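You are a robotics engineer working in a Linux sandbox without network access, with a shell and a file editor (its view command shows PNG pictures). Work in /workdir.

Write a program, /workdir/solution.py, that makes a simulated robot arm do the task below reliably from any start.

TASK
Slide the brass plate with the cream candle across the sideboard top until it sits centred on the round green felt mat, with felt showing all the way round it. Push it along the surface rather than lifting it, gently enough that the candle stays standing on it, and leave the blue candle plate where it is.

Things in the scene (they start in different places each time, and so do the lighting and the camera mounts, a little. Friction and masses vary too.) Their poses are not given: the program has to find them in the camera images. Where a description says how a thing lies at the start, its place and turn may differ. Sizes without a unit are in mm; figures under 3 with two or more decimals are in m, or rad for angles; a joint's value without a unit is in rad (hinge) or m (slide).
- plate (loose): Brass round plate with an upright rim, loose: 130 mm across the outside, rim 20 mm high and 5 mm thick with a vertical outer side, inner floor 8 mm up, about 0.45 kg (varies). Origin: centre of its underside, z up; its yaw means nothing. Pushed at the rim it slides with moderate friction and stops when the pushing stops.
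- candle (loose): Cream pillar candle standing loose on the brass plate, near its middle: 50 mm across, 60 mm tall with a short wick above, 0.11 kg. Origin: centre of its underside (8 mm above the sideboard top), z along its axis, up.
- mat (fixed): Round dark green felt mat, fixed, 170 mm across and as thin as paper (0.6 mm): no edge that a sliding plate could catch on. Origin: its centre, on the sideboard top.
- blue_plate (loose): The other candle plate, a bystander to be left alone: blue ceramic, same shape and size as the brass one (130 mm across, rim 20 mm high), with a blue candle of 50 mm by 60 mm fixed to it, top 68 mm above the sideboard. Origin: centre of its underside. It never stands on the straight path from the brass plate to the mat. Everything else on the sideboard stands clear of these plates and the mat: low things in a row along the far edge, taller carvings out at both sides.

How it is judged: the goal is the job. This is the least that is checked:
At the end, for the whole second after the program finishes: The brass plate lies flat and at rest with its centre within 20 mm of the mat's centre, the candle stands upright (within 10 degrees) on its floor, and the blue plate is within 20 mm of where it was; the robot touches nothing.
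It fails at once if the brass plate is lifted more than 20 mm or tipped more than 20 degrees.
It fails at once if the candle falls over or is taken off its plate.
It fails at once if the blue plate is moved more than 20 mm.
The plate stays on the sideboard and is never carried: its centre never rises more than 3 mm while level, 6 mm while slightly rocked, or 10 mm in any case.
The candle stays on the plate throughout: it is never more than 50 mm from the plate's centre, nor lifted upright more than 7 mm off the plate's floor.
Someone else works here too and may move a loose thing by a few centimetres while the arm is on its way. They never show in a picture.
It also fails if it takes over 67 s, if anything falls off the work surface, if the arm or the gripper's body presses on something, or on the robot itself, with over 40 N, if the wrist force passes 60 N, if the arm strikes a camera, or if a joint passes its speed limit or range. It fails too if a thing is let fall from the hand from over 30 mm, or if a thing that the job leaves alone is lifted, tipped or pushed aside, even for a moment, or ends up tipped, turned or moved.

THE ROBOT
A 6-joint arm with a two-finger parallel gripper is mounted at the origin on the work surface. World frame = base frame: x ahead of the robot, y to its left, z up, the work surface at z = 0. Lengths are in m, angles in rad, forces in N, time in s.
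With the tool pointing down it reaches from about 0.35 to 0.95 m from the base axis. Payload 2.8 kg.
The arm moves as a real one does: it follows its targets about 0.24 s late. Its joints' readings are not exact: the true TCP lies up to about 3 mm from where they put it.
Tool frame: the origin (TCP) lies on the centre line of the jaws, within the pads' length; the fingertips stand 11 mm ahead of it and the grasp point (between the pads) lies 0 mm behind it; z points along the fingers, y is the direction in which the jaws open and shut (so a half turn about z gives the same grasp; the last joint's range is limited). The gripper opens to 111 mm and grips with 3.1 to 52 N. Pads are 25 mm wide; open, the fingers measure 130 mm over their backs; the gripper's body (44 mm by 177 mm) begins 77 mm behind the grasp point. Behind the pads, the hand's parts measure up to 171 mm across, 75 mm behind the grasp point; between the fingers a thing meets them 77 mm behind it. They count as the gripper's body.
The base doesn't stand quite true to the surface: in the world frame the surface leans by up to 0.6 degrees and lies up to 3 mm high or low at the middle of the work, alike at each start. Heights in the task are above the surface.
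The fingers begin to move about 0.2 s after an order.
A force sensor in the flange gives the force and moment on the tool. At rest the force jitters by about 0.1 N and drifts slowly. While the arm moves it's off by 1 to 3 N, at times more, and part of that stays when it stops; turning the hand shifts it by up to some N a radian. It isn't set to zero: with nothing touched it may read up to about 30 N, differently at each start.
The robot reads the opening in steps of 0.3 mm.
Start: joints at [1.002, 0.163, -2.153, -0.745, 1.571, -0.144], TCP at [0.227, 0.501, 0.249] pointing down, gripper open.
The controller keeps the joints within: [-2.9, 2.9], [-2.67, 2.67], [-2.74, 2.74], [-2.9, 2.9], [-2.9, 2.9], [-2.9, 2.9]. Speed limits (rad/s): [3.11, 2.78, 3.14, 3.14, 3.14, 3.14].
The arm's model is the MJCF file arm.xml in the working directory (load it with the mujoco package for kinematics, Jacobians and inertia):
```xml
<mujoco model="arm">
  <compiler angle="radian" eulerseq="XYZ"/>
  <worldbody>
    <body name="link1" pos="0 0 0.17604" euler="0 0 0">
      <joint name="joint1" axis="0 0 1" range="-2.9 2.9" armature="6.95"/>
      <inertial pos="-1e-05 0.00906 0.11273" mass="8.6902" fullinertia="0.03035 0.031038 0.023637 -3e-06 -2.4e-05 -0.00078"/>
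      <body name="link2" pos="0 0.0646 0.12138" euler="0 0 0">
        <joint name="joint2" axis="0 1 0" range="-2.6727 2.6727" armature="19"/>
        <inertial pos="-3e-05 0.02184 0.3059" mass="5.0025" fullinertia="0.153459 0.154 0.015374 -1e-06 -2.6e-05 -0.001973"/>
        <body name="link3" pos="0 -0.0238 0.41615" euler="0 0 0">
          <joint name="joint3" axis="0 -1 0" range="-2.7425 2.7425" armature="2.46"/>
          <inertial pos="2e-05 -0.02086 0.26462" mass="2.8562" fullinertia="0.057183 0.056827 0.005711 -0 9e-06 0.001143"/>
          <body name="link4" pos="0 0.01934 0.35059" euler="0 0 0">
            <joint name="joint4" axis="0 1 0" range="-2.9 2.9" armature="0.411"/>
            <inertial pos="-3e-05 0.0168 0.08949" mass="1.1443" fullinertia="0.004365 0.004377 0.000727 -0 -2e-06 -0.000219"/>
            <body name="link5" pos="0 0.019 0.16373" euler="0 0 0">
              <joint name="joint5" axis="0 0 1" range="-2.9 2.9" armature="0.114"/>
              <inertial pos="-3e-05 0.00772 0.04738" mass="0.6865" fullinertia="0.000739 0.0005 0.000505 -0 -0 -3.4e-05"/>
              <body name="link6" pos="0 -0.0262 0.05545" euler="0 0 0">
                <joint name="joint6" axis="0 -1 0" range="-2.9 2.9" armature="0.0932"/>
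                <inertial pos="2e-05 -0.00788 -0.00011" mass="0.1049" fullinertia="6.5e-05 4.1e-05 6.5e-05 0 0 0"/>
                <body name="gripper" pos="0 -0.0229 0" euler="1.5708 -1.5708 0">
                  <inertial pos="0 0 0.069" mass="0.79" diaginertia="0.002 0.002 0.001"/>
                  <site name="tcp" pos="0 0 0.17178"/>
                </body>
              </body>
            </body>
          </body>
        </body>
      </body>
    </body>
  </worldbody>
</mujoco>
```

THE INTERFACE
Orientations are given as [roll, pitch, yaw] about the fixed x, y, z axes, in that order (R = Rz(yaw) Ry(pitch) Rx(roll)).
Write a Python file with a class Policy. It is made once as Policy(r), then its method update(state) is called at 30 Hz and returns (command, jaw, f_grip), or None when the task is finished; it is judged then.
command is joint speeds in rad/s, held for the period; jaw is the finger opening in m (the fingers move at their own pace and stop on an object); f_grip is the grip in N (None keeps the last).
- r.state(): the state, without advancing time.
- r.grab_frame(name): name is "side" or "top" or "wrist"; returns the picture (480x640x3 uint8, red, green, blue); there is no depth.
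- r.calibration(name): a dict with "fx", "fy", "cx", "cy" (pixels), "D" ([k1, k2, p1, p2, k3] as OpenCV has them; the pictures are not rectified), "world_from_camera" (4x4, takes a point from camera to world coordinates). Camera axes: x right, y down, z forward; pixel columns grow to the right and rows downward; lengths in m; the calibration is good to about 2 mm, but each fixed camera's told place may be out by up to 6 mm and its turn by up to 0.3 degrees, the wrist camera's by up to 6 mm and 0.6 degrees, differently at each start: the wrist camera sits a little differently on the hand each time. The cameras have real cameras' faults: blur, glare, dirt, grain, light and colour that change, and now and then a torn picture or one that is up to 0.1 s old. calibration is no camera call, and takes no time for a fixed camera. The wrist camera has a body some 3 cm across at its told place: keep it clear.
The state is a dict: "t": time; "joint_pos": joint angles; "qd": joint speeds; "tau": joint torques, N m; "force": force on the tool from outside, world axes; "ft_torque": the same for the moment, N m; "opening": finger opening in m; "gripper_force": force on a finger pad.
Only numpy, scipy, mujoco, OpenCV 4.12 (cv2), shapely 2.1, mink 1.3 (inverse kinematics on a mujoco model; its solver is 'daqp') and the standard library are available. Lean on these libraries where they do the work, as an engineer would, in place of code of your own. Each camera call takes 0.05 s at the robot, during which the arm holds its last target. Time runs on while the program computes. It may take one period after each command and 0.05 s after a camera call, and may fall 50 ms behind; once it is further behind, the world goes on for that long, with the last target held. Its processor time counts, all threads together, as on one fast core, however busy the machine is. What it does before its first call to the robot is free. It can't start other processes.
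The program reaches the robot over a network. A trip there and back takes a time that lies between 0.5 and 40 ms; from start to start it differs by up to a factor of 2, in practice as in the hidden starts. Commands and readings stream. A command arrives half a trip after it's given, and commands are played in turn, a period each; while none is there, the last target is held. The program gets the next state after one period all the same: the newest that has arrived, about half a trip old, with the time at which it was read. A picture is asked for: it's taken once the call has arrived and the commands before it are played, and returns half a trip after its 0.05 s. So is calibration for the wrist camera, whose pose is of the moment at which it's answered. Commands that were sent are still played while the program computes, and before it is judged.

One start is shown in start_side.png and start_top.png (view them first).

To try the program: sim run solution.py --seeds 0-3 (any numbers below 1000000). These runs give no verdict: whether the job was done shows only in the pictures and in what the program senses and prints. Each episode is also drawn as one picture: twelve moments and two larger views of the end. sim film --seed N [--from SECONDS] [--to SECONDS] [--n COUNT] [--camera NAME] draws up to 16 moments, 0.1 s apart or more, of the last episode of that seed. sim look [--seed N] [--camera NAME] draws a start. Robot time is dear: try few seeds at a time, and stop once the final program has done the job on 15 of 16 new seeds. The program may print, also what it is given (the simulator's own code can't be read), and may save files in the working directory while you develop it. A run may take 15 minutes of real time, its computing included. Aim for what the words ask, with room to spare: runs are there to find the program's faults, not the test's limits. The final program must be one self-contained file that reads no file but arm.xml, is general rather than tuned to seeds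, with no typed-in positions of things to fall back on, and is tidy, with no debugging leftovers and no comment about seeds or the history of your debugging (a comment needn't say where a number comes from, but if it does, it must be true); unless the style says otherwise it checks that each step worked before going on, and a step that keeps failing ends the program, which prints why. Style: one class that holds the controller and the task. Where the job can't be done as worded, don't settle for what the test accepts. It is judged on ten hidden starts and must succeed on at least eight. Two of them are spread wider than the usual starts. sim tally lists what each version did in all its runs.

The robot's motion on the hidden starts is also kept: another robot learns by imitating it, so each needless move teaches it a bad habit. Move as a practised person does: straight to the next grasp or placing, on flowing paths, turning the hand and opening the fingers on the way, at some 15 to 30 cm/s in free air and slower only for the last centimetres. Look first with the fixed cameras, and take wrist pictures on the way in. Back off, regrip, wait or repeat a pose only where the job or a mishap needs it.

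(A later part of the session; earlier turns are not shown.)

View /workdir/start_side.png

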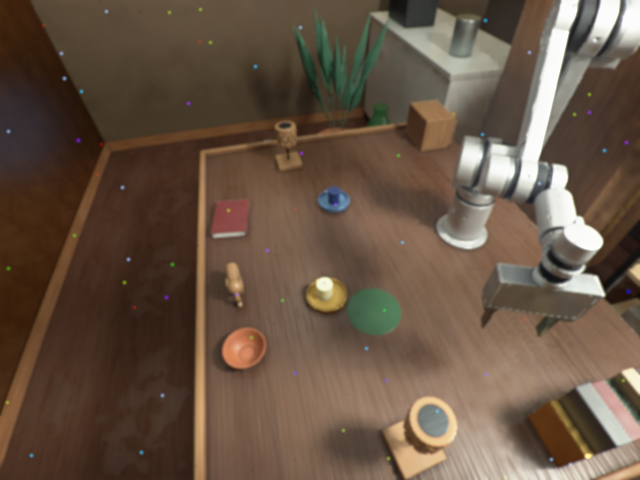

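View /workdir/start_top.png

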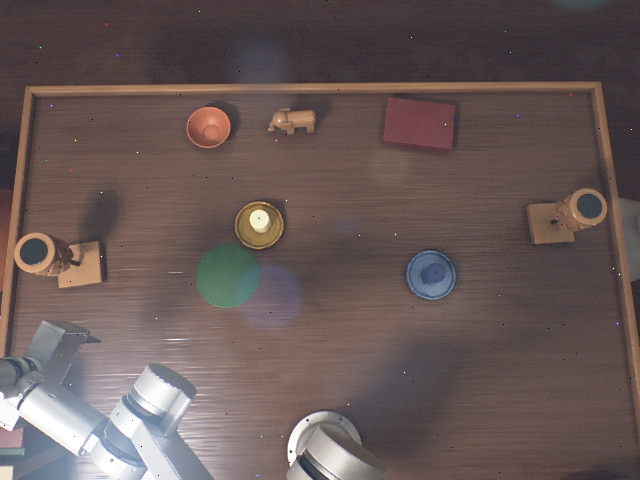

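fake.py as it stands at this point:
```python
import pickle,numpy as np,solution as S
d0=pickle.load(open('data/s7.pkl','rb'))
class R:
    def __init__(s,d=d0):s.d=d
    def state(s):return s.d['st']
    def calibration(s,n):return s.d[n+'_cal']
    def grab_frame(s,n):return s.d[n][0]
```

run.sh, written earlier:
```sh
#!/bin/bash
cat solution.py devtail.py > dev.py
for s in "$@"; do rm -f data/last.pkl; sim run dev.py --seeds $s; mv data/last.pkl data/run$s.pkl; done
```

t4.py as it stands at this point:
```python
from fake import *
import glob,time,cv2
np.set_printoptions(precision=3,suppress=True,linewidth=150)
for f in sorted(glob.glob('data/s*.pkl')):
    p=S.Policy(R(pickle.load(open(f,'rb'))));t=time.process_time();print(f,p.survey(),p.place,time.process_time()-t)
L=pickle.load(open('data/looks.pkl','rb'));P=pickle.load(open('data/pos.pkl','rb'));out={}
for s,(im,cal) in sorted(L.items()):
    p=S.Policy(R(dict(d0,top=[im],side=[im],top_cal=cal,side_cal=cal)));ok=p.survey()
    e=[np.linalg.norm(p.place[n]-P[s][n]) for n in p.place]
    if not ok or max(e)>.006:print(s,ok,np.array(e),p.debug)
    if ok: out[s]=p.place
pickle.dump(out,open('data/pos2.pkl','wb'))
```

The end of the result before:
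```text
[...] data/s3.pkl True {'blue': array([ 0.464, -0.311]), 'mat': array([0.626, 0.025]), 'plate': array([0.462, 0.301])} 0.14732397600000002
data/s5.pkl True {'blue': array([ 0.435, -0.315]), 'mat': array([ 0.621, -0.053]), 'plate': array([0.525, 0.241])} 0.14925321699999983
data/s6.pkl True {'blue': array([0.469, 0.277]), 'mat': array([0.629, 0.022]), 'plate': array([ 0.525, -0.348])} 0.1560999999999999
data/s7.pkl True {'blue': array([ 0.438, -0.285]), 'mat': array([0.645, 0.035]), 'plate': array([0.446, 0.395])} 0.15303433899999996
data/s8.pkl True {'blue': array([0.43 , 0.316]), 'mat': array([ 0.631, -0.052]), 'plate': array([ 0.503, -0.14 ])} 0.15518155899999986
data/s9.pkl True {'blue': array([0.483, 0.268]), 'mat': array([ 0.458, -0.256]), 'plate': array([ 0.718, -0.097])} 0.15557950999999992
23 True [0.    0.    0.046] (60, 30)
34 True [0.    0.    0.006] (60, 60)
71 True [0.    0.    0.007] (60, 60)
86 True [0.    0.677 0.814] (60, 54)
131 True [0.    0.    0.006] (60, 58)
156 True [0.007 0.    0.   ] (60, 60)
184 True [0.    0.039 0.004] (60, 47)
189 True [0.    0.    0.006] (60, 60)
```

```bash
cd /workdir; cat > t5.py <<'E'
from fake import *
import cv2,time
np.set_printoptions(precision=3,suppress=True,linewidth=170)
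P=pickle.load(open('data/pos2.pkl','rb'))
class K(S.Policy):
    def refind_plate(s):return 0.
    def refind_blue(s):pass
    def track_push(s,near_mat):return True
rows=[];im=np.full((1000,1600,3),255,np.uint8);px=lambda p:(int(800-p[1]*1e3),int(1000-p[0]*1e3))
for sd,pl in P.items():
    p=K(R());p.place=dict(pl);Q=[];X=[];V=[];ph=[];E=[]
    for k,g in enumerate((p.approach,p.push,p.withdraw)):
        for v in g():
            Q.append(p.target.q.copy());V.append(v);X.append(p.pose.copy());ph.append(k)
            E.append(np.linalg.norm(p.hand_pose(p.hand_frame(p.target.q))[:3]-p.pose[:3]))
    Q,X,V,ph=map(np.array,(Q,X,V,ph));C=np.array([p.cradle(x) for x in X[ph==1]])
    A=X[ph==0];low=A[A[:,2]<.085]
    rows.append([sd,(ph==0).sum()/30,(ph==1).sum()/30,abs(V).max(),abs(np.diff(V,axis=0)).max()*30,abs(Q[:,2]).max(),abs(Q[:,5]).max(),max(E)*1e3,np.linalg.norm(C-pl['blue'],axis=1).min(),np.linalg.norm(C[-1]-pl['mat'])*1e3,np.linalg.norm(low[:,:2]-A[-1,:2],axis=1).max()*1e3])
    r=K(R());r.place=dict(pl);t=time.process_time();r=r.route();t=time.process_time()-t
    if sd in(122,164,63,60,121,114,14,195,102,133,172,44,22,58):
        col=tuple(int(c) for c in np.random.randint(0,200,3))
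        cv2.polylines(im,[np.array([px(c) for c in C])],False,col,2);cv2.polylines(im,[np.array([px(c) for c in A])],False,col,1);cv2.putText(im,str(sd),px(pl['plate']),0,.6,col,2)
        if rows[-1][8]<.2:cv2.circle(im,px(pl['blue']),130,col)
rows=np.array(rows);print('seed tA tP vmax amax q3 q6 ikerr blue end lowoff',t);print(rows.min(0),rows.mean(0),rows.max(0),rows[rows.argmax(0),0],rows[rows.argmin(0),0],sep='\n')
cv2.imwrite('m.png',im)
E
python t5.py
```

View /workdir/m.png

```text
seed tA tP vmax amax q3 q6 ikerr blue end lowoff 0.001742550999999537
[13.     2.467  3.2    0.648  4.62   2.154  1.138  0.107  0.156  0.    11.017]
[116.5     3.707   5.212   1.313   7.89    2.455   2.075   0.244   0.284   0.     13.707]
[220.      5.033   7.3     1.973  29.527   2.703   2.762   3.188   0.549   0.     17.063]
[220.  92.  50. 195. 195.  54. 122. 195. 135.  76. 119.]
[ 13.  34.  17. 108.  35. 124. 176. 108. 122.  13. 136.]
```

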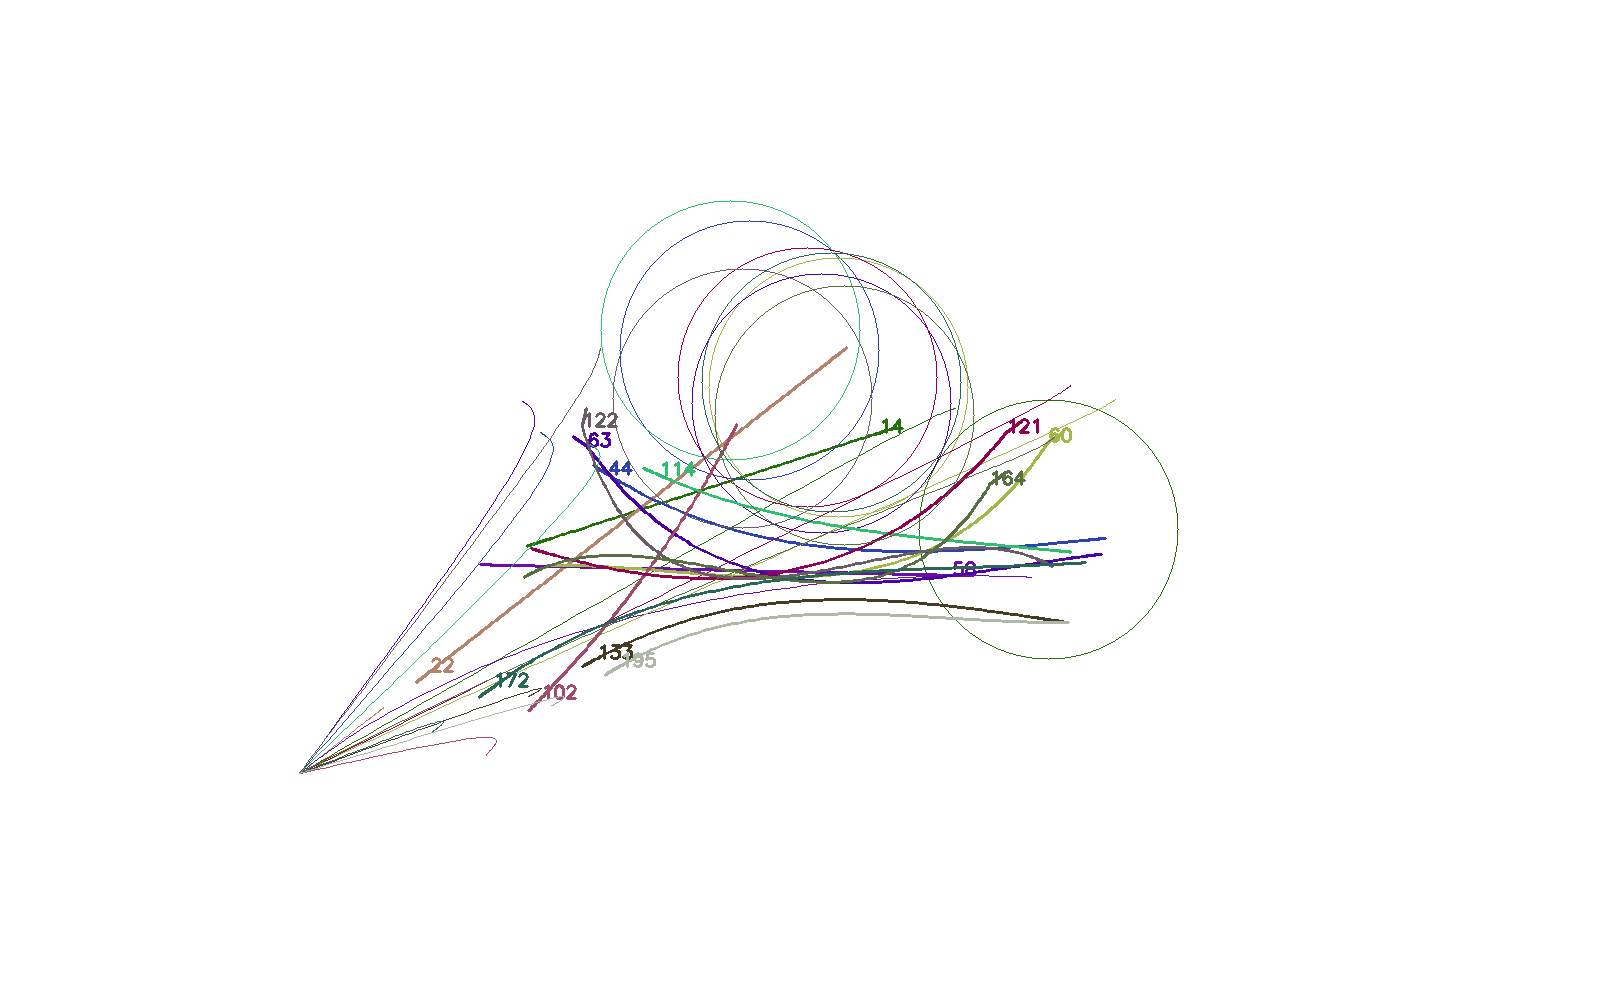

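```bash
cd /workdir; ./run.sh 3
```

```text
seed 3: ran (10.25 s, 0.19 s of it while the program computed)
  peaks (forces smoothed over 0.04 s; joint_speed as a share of its limit): {'wrist_N': 4.36, 'joint_speed': 0.5}
  printed:
    {'blue': array([ 0.464 , -0.3108]), 'mat': array([0.6261, 0.0252]), 'plate': array([0.4618, 0.3009])}
    t=1.82 plate z=0.200 (array([0.1, 2.6]), 1.014) (47, 47) ('rel cradle', array([15.2, -9.2]))
    t=2.28 plate z=0.103 (array([0.9, 1.2]), 0.975) (50, 48) ('rel cradle', array([ 0.5, -1.9]))
    t=4.52 plate z=0.011 (array([ 22.1, -37.3]), 1.027) (36, 35) ('rel cradle', array([-3.8, -0.3]))
    t=6.22 plate z=0.012 (array([ 104.6, -178.3]), 1.017) (37, 36) ('rel cradle', array([-3.8, -0.3]))
    t=6.22 mat z=0.012 None (10, 8) 
    t=6.92 plate z=0.012 (array([ 20.6, -36.3]), 1.012) (38, 35) ('rel cradle', array([-4.4, -0.3]))
    t=6.92 mat z=0.012 (array([-2.1,  7.7]), 1.012) (30, 26) ('rel cradle', array([12.2,  1.1]))
    t=8.72 plate z=0.092 (array([  8.4, -10. ]), 1.009) (46, 45) ('rel cradle', array([5.4, 1.6]))
    t=8.72 mat z=0.092 (array([-0.4,  1.9]), 1.01) (41, 40) ('rel cradle', array([7.3, 1.4]))
    Done: the plate is 1.9 mm from the mat's centre.
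seed 3 drawn, picture: /workdir/pics/film_12_3.png
1 run
```

```bash
cd /workdir; cat > show.py <<'E'
import pickle,sys,cv2,numpy as np
np.set_printoptions(precision=3,suppress=True,linewidth=170)
d=pickle.load(open(f'data/run{sys.argv[1]}.pkl','rb'))
I=[(v['image']*(0.55+.45*v['mask'][...,None])).astype('u1') for v in d['views'][2:]]+list(d['end'].values())
while len(I)%3:I.append(I[0]*0)
cv2.imwrite('m.png',np.vstack([np.hstack(I[i:i+3]) for i in range(0,len(I),3)])[...,::-1])
if len(sys.argv)>2:
  for k in d['ticks'][::3]:print('%.2f'%k['t'],k['pose'][:4],((k['act']-k['pose'])*1e3).round(1),k['force'].round(1),'%.4f %.0f'%(k['opening'],k['cpu']*1e3))
  for v in d['views']:print(v['camera'],v['t0'],v['st']['t'])
  print([round(k['cpu']*1e3) for k in d['ticks'] if k['cpu']>.008])
E
python show.py 3 v
```

View /workdir/m.png

View /workdir/pics/film_12_3.png

```text
0.01 [0.227 0.5   0.238 1.146] [-0.5  0.4 -0.1  0.1 -0. ] [4.4 0.3 0.3] 0.1110 198
0.42 [0.232 0.497 0.238 1.143] [-5.3  4.1 -0.5  3.2 -0.3] [4.2 0.2 0.6] 0.1110 0
0.52 [0.241 0.489 0.239 1.123] [-14.7  11.4  -1.4  23.5  -1.9] [4.2 0.  0.3] 0.1110 0
0.62 [0.255 0.478 0.24  1.059] [-26.5  21.3  -2.5  86.4  -6.9] [ 3.4 -0.1  0.4] 0.1043 1
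0.72 [0.274 0.464 0.242 0.922] [-37.2  32.3  -1.7 208.  -21.3] [ 3.7  1.  -0. ] 0.0933 0
0.82 [0.296 0.447 0.242 0.706] [-46.8  40.7   0.  373.4 -36.6] [ 4.1  1.  -0.6] 0.0905 0
0.92 [0.314 0.433 0.242 0.488] [-49.4  42.4   1.6 487.4 -45.9] [ 3.9  1.4 -0.1] 0.0902 1
1.02 [0.331 0.42  0.241 0.278] [-48.   38.7   1.5 540.3 -46.3] [4.5 0.8 0. ] 0.0899 0
1.12 [0.346 0.409 0.238 0.071] [-46.1  34.9   2.  559.5 -44.6] [ 5.8 -0.2 -1.2] 0.0899 0
1.22 [ 0.361  0.397  0.235 -0.134] [-43.7  33.1   5.3 564.5 -46.6] [ 4.3 -1.1 -0.6] 0.0899 0
1.32 [ 0.376  0.386  0.229 -0.337] [-42.5  32.   11.1 564.4 -50.1] [ 4.4 -1.3  0.4] 0.0899 0
1.42 [ 0.392  0.375  0.22  -0.539] [-42.2  31.3  19.8 562.3 -53.1] [ 5.2 -1.7  0.6] 0.0899 1
1.52 [ 0.407  0.365  0.205 -0.737] [-41.6  30.3  31.5 556.6 -51. ] [ 3.4 -3.  -1. ] 0.0899 1
1.62 [ 0.419  0.357  0.182 -0.915] [-36.1  28.4  50.3 532.3 -53. ] [ 4.2 -2.1  1.7] 0.0899 0
1.72 [ 0.425  0.354  0.155 -1.018] [-27.   20.7  65.9 436.7 -45. ] [ 5.4 -3.   2.3] 0.0899 0
1.82 [ 0.428  0.355  0.128 -1.034] [-15.4  11.3  75.6 274.6 -31. ] [ 4.4 -3.2  0.5] 0.0899 18
1.98 [ 0.428  0.358  0.105 -1.036] [ -2.6  -0.1  58.9  90.1 -12. ] [ 4.4 -3.3 -0.6] 0.0899 0
2.08 [ 0.427  0.36   0.086 -1.036] [ 1.6 -3.8 59.1 43.8 -7.4] [ 2.9 -2.7  0.6] 0.0899 0
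2.18 [ 0.426  0.363  0.07  -1.037] [ 5.  -4.9 56.6 21.8 -5.3] [ 3.6 -3.  -0.1] 0.0899 1
2.28 [ 0.426  0.365  0.057 -1.038] [ 6.8 -6.3 49.9  9.5 -4.1] [ 4.  -2.7  0.2] 0.0899 20
2.45 [ 0.425  0.367  0.046 -1.04 ] [ 7.7 -8.1 32.4 -2.2 -3.2] [ 3.2 -3.3 -0.4] 0.0899 1
2.55 [ 0.425  0.369  0.037 -1.041] [ 8.  -8.7 30.9 -4.4 -3.2] [ 3.1 -3.2  0.6] 0.0899 0
2.65 [ 0.424  0.37   0.029 -1.041] [ 7.4 -8.7 28.7 -5.4 -3.3] [ 4.  -2.7 -0.7] 0.0899 0
2.75 [ 0.424  0.371  0.023 -1.042] [ 5.8 -8.5 24.6 -6.7 -2.7] [ 3.9 -3.1  0.1] 0.0899 0
2.85 [ 0.423  0.372  0.018 -1.042] [ 3.4 -7.1 19.9 -5.4 -1.5] [ 4.1 -3.1  0.1] 0.0899 0
2.95 [ 0.423  0.373  0.013 -1.042] [ 2.4 -4.9 15.9 -3.  -0.9] [ 3.2 -2.9 -0.6] 0.0899 0
3.05 [ 0.423  0.373  0.011 -1.042] [ 1.6 -3.  11.7 -1.2 -0.6] [ 3.3 -3.1  0.1] 0.0899 0
3.15 [ 0.423  0.372  0.011 -1.042] [ 0.3 -0.4  6.7 -0.2 -0.4] [ 3.4 -2.9  0.1] 0.0899 0
3.25 [ 0.425  0.369  0.011 -1.042] [-1.7  3.1  3.1  0.3 -0.3] [ 3.6 -3.2 -0.3] 0.0899 0
3.35 [ 0.427  0.366  0.011 -1.042] [-3.5  6.2  1.6  0.4 -0.2] [ 3.3 -3.  -0.1] 0.0899 0
3.45 [ 0.429  0.363  0.011 -1.042] [-5.1  9.3  1.4  2.3 -0.3] [ 3.2 -3.2  0.1] 0.0899 0
3.55 [ 0.43   0.36   0.011 -1.042] [-6.  11.4  1.5  6.2 -0.3] [ 2.9 -2.3  0.4] 0.0899 1
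3.65 [ 0.432  0.357  0.011 -1.042] [-5.  11.3  1.5  5.3 -0.3] [ 3.3 -3.2  0.1] 0.0899 0
3.75 [ 0.434  0.354  0.011 -1.042] [-3.6 10.6  1.5  3.3 -0.3] [ 3.3 -2.1  0. ] 0.0899 0
3.85 [ 0.436  0.351  0.011 -1.042] [-2.9 10.8  1.5  2.1 -0.4] [ 2.9 -2.9 -0.2] 0.0899 1
3.95 [ 0.439  0.345  0.011 -1.042] [-3.6 13.2  1.5  1.7  0.7] [ 3.1 -1.6  0.4] 0.0899 0
4.05 [ 0.443  0.338  0.011 -1.042] [-6.6 16.2  0.7  1.4  0.8] [ 1.9 -2.   1.3] 0.0899 1
4.15 [ 0.448  0.33   0.011 -1.042] [-9.6 20.   0.1  1.8  1. ] [ 3.1 -1.6  1.3] 0.0899 1
4.25 [ 0.454  0.319  0.011 -1.042] [-12.7  24.3  -0.7   1.5   1.3] [ 2.7 -0.7  3.2] 0.0899 1
4.35 [ 0.461  0.308  0.011 -1.042] [-15.3  27.6  -0.8   1.    1.6] [ 2.2 -1.6  1.1] 0.0899 0
4.45 [ 0.468  0.297  0.011 -1.042] [-16.7  29.5  -0.4   0.5   2. ] [ 2.2 -1.7 -0.8] 0.0899 1
4.62 [ 0.474  0.285  0.011 -1.042] [-12.6  23.1   0.3  -0.2   0.7] [ 3.1 -1.9 -1.3] 0.0899 0
4.72 [ 0.481  0.274  0.011 -1.042] [-14.   25.4   0.4  -1.1   0.3] [ 2.9 -1.2 -1.1] 0.0899 0
4.82 [ 0.487  0.263  0.011 -1.042] [-16.3  28.2   0.2   0.1   0.6] [ 2.3 -0.6  0.1] 0.0899 0
4.92 [ 0.494  0.252  0.011 -1.042] [-18.1  29.6  -0.1   0.5   0.9] [ 2.5 -1.   1.3] 0.0899 0
5.02 [ 0.5    0.24   0.011 -1.042] [-19.8  29.8  -0.6  -0.1   1.3] [ 3.3 -1.   2.5] 0.0899 0
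5.12 [ 0.507  0.229  0.011 -1.042] [-19.8  29.9  -0.7  -0.5   0.9] [ 3.1 -1.9  0.9] 0.0899 0
5.22 [ 0.513  0.218  0.011 -1.042] [-18.9  30.1  -0.5  -0.5   0.2] [ 2.6 -2.5 -1.2] 0.0899 0
5.32 [ 0.52   0.207  0.011 -1.042] [-18.3  30.3  -0.3  -0.5  -0. ] [ 3.3 -2.6 -0.6] 0.0899 1
5.42 [ 0.527  0.196  0.011 -1.042] [-17.8  30.5  -0.   -0.2  -0.2] [ 2.9 -1.6 -0.9] 0.0899 0
5.52 [ 0.533  0.184  0.011 -1.042] [-17.5  30.6   0.2  -0.1  -0.4] [ 2.7 -1.5 -1.5] 0.0899 0
5.62 [ 0.54   0.173  0.011 -1.042] [-17.3  30.7   0.3   0.1  -0.5] [ 3.2 -1.8 -1.3] 0.0899 1
5.72 [ 0.546  0.162  0.011 -1.042] [-17.2  30.7   0.4   0.1  -0.6] [ 2.7 -0.9 -0.3] 0.0899 1
5.82 [ 0.553  0.151  0.011 -1.042] [-17.1  30.8   0.4   0.2  -0.6] [ 3.4 -1.9 -1.3] 0.0899 0
5.92 [ 0.559  0.14   0.011 -1.042] [-17.   30.6   0.4   0.2  -0.7] [ 1.7 -1.4 -1.4] 0.0899 0
6.02 [ 0.565  0.13   0.011 -1.042] [-16.1  29.1   0.6   0.2  -0.8] [ 2.6 -1.7 -1.6] 0.0899 0
6.12 [ 0.57   0.121  0.011 -1.042] [-14.3  26.4   0.9   0.2  -1.2] [ 3.  -2.3 -0.9] 0.0899 1
6.22 [ 0.574  0.114  0.011 -1.042] [-12.2  23.3   1.5   0.1  -1.7] [ 1.9 -2.1 -0.9] 0.0899 21
6.38 [ 0.578  0.108  0.011 -1.042] [-7.3 15.5  2.4 -0.2 -2.7] [ 3.4 -1.9 -1.1] 0.0899 0
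6.48 [ 0.581  0.103  0.011 -1.042] [-7.1 15.2  2.8  0.5 -2.7] [ 2.6 -1.8 -0.8] 0.0899 0
6.58 [ 0.583  0.098  0.011 -1.042] [-6.2 14.2  3.3  1.2 -3.1] [ 2.7 -1.4 -0.7] 0.0899 0
6.68 [ 0.586  0.095  0.011 -1.042] [-5.4 12.7  2.8  1.1 -2.7] [ 2.  -0.9  2.1] 0.0899 0
6.78 [ 0.588  0.091  0.011 -1.042] [-4.7 11.2  2.   0.9 -1.7] [ 2.9 -0.8  3.3] 0.0899 0
6.88 [ 0.589  0.088  0.011 -1.042] [-4.3  9.6  1.3  0.6 -1.5] [ 2.5 -1.   3.3] 0.0902 0
7.05 [ 0.591  0.087  0.011 -1.042] [-3.2  5.2  0.8  0.2 -1.2] [ 2.8 -1.2  4. ] 0.0902 0
7.15 [ 0.593  0.085  0.011 -1.042] [-3.5  4.3  0.7  0.1 -1. ] [ 2.8 -1.1  3.1] 0.0902 0
7.25 [ 0.594  0.084  0.011 -1.042] [-3.3  3.9  0.6  0.1 -0.9] [ 2.4 -1.4  3.6] 0.0902 1
7.35 [ 0.595  0.083  0.011 -1.042] [-2.7  3.6  0.5  0.2 -0.9] [ 1.6 -1.4  3.3] 0.0902 0
7.45 [ 0.595  0.082  0.011 -1.042] [-1.9  3.   0.5  0.2 -0.8] [ 1.7 -1.1  3.7] 0.0902 0
7.55 [ 0.595  0.082  0.011 -1.042] [-0.8  1.7  0.5  0.2 -0.8] [ 2.3 -1.4  2.9] 0.0902 0
7.65 [ 0.595  0.082  0.011 -1.042] [ 0.1  0.5  0.5  0.1 -0.8] [ 2.4 -1.6  3.4] 0.0902 0
7.75 [ 0.593  0.086  0.012 -1.042] [ 2.2 -3.  -0.1  0.1 -0.8] [ 2.4 -1.3  3.2] 0.0902 0
7.85 [ 0.591  0.09   0.015 -1.042] [ 4.8 -7.4 -4.   0.1 -0.8] [ 2.4 -1.3  3.1] 0.0902 0
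7.95 [ 0.589  0.093  0.026 -1.042] [  6.6 -10.5 -14.3  -0.1  -0.8] [ 2.1 -1.3  3.1] 0.0902 0
8.05 [ 0.589  0.094  0.044 -1.042] [  6.4 -10.6 -31.5  -5.3  -0.7] [ 4.1 -3.5 -0.2] 0.0899 1
8.15 [ 0.59   0.092  0.066 -1.042] [  1.5  -5.8 -48.9  -5.9   2.3] [ 3.5 -3.  -1.3] 0.0899 0
8.25 [ 0.591  0.09   0.086 -1.042] [ -0.6  -0.9 -54.6  -3.3   1.3] [ 2.9 -2.2 -1. ] 0.0899 0
8.35 [ 0.591  0.089  0.095 -1.042] [ -0.3   0.6 -44.   -2.3  -0.4] [ 4.3 -3.   0. ] 0.0899 0
8.45 [ 0.591  0.089  0.095 -1.042] [ -0.7   0.6 -25.1  -2.2  -0.8] [ 3.4 -3.1  0.1] 0.0899 0
8.55 [ 0.591  0.089  0.095 -1.042] [ -1.4   0.6 -11.4  -2.   -1.4] [ 3.9 -3.2  0.1] 0.0899 0
8.65 [ 0.591  0.089  0.095 -1.042] [-1.3  0.6 -5.  -0.7 -1.2] [ 3.7 -2.7  0.4] 0.0899 1
top 0.0083 0.0667
side 0.0667 0.125
wrist 1.8167 1.8833
wrist 2.2833 2.35
wrist 4.5167 4.5833
wrist 6.2167 6.2833
wrist 6.9167 6.9833
wrist 8.7167 8.7833
[198, 18, 20, 13, 21, 24, 21]
```

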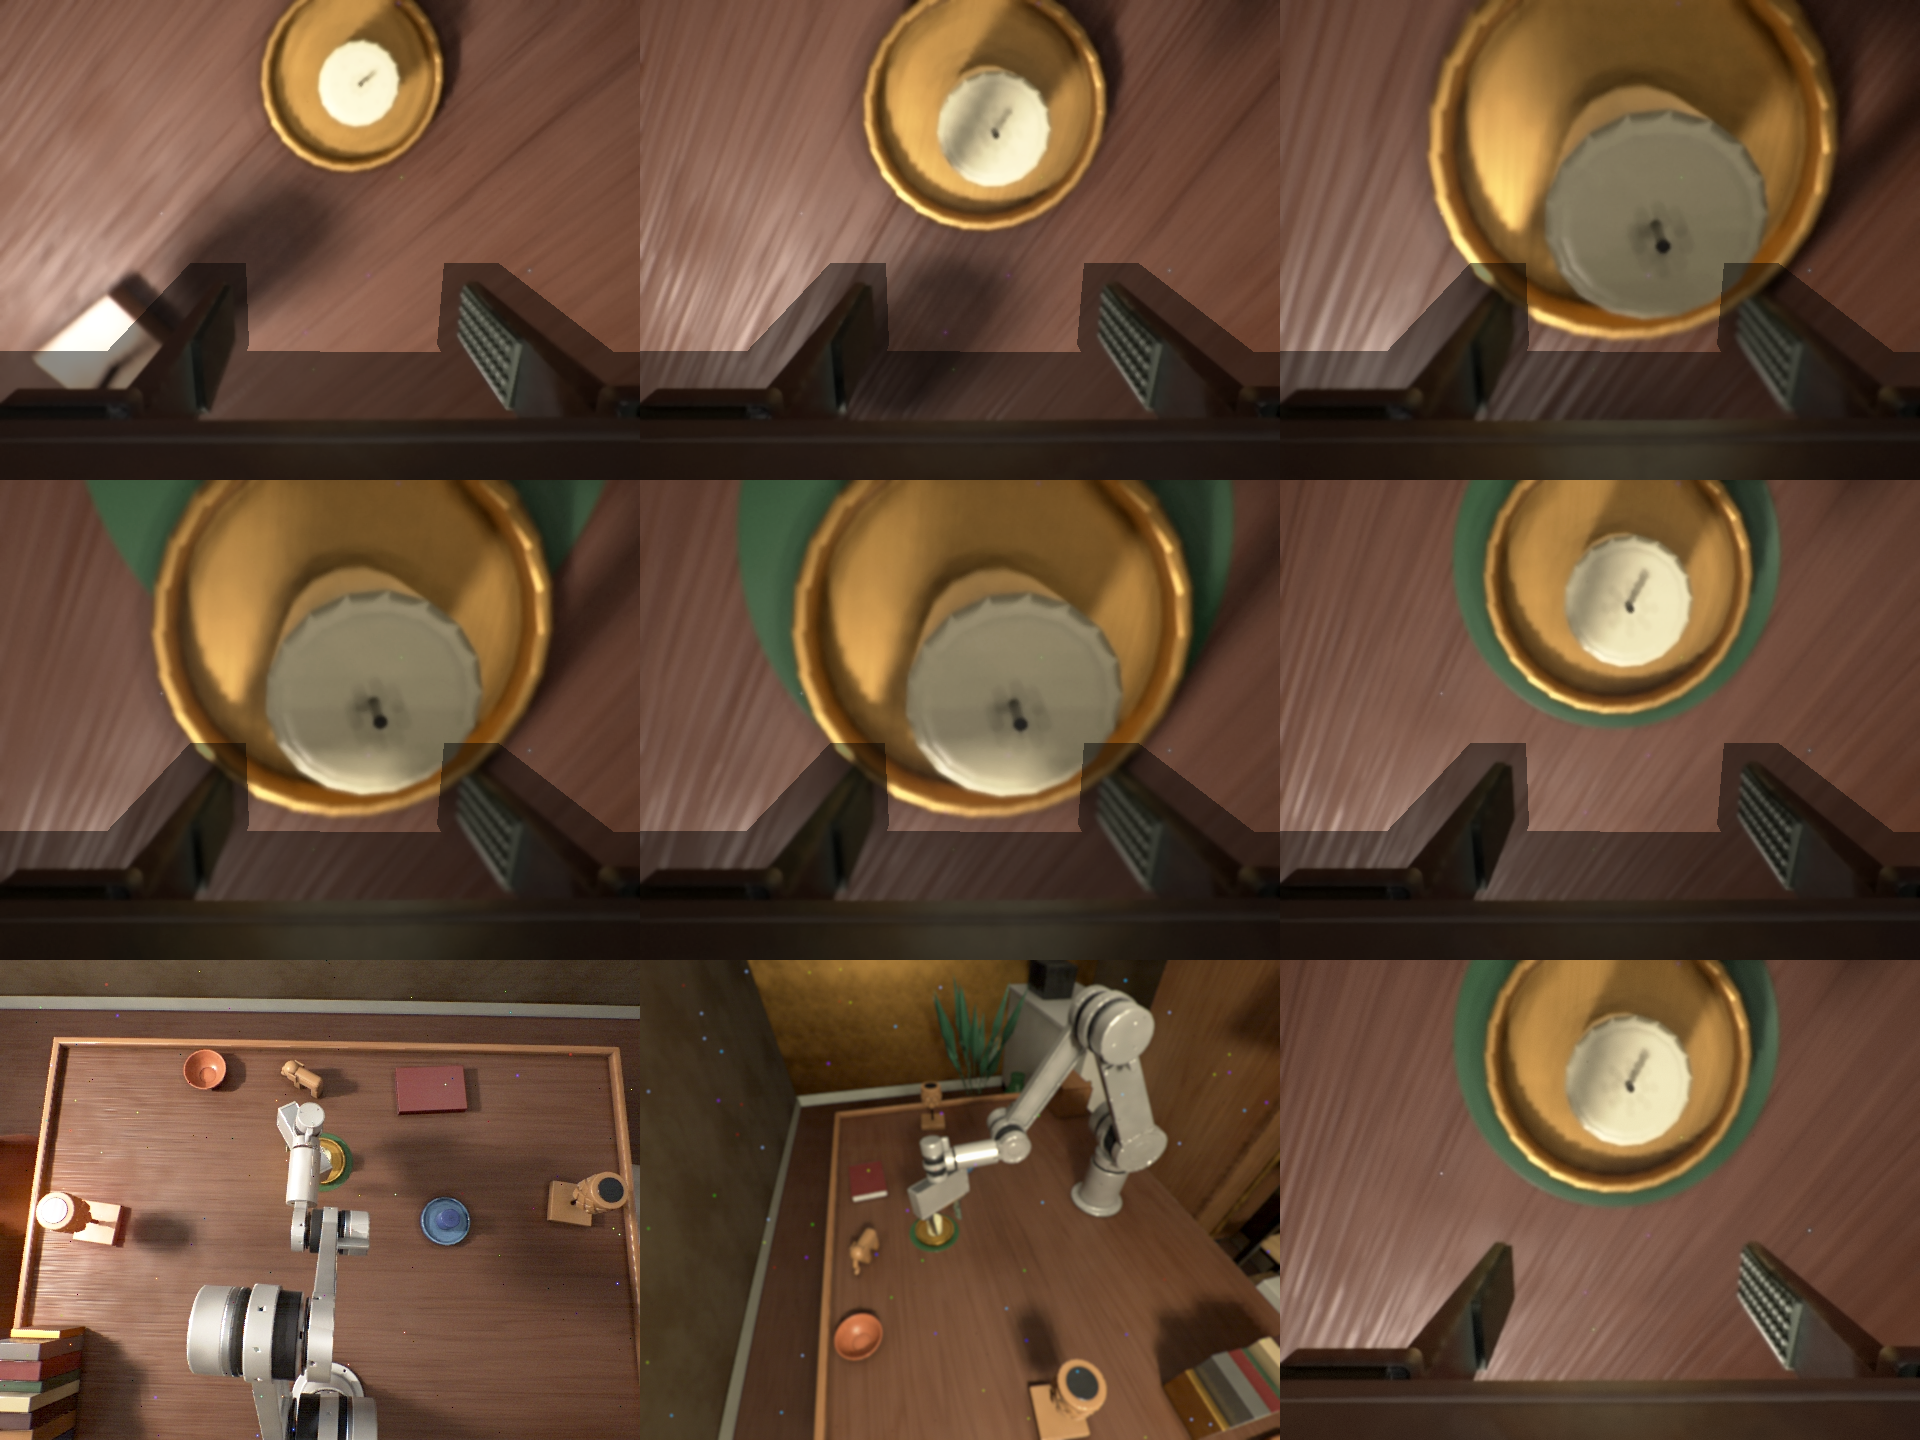

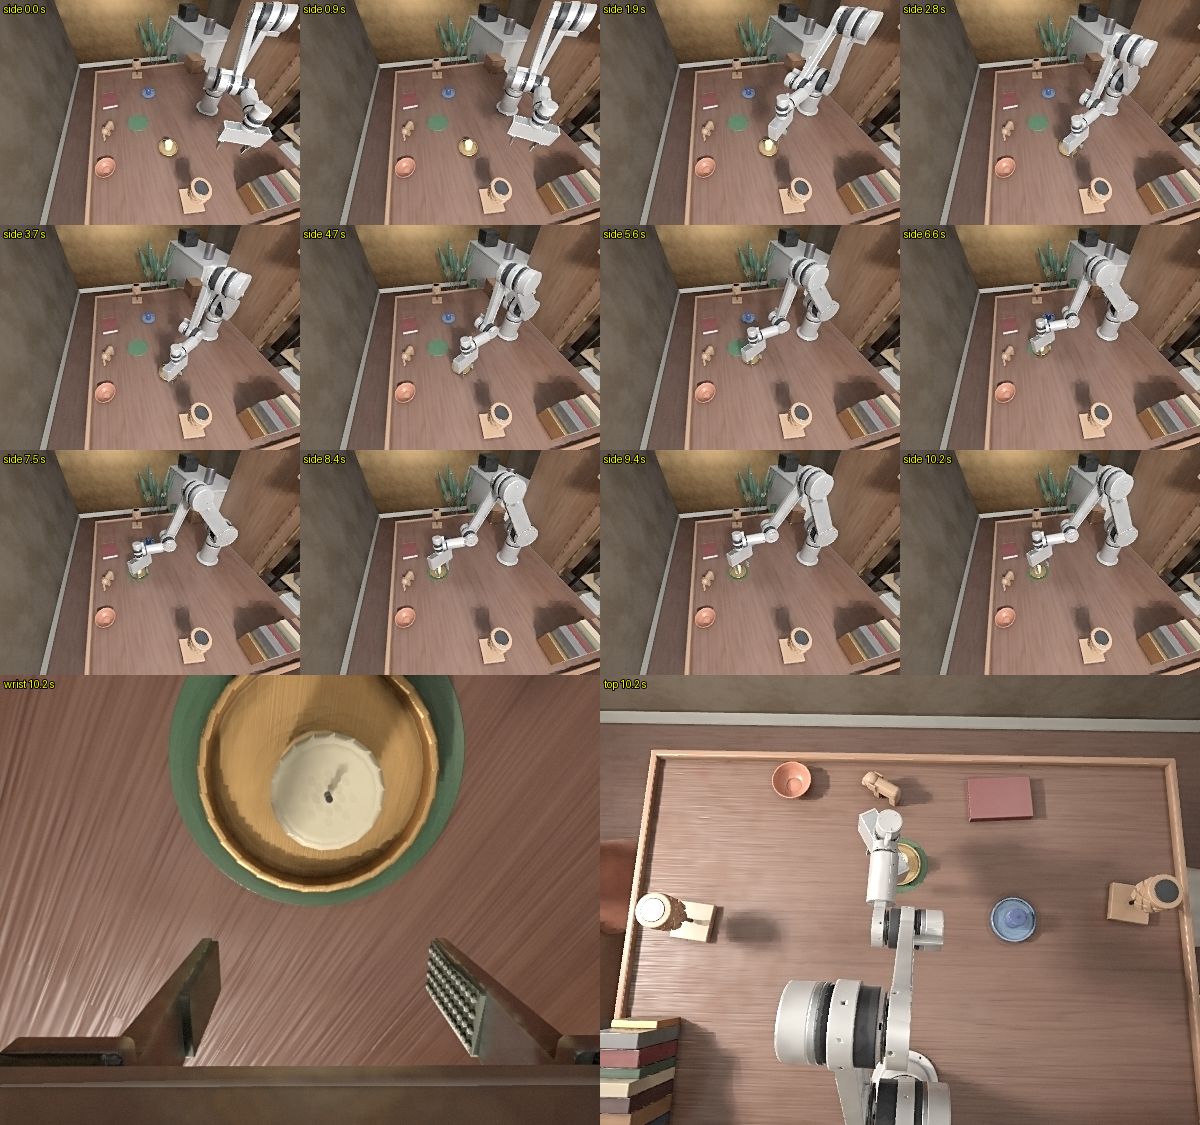

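```bash
cd /workdir; cat solution.py > probe2.py; cat >> probe2.py <<'E'

_B=Policy
class Policy(_B):
    def job(s):
        s.jaw=JAW
        for x,y in((0.32,0.43),(0.70,0.22),(0.70,-0.22),(0.30,-0.42)):
            h=np.arctan2(y,x)
            up=s.pose.copy();up[2]=0.12
            g=np.array([x,y,0.016,h,0]);gu=g.copy();gu[2]=0.2
            yield from s.glide(gu,gu,gu,g,first=np.array([0,0,.2,0,0]))
            f=s.state['force'].copy()
            while s.state['force'][2]-f[2]<3 and s.pose[2]>-0.015:
                yield s.servo(s.pose-[0,0,0.008*DT,0,0])
            print(x,y,s.hand_pose(s.hand_frame(s.state['joint_pos'])).round(4),s.state['force']-f)
        yield from s.glide(s.pose+[0,0,.02,0,0])
E
sim run probe2.py --seeds 3
```

```text
seed 3: ran (23.52 s)
  peaks (forces smoothed over 0.04 s; joint_speed as a share of its limit): {'wrist_N': 46.54, 'joint_speed': 0.33}
  printed:
    0.32 0.43 [ 0.3207  0.4303  0.0035  0.9306 -0.0018] [-3.12538891 -4.74232827  9.6469106 ]
    0.7 0.22 [ 0.7007  0.2202  0.0022  0.3048 -0.002 ] [-11.17253017  -4.59882986  15.14881032]
    0.7 -0.22 [ 0.7006 -0.2202 -0.0008 -0.3043 -0.0018] [-7.97985774  1.23535957  9.72087905]
    0.3 -0.42 [ 0.3002 -0.4206 -0.0024 -0.9507 -0.0017] [-2.91712057  2.49327026  6.71770475]
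seed 3 drawn, picture: /workdir/pics/film_13_3.png
1 run
```

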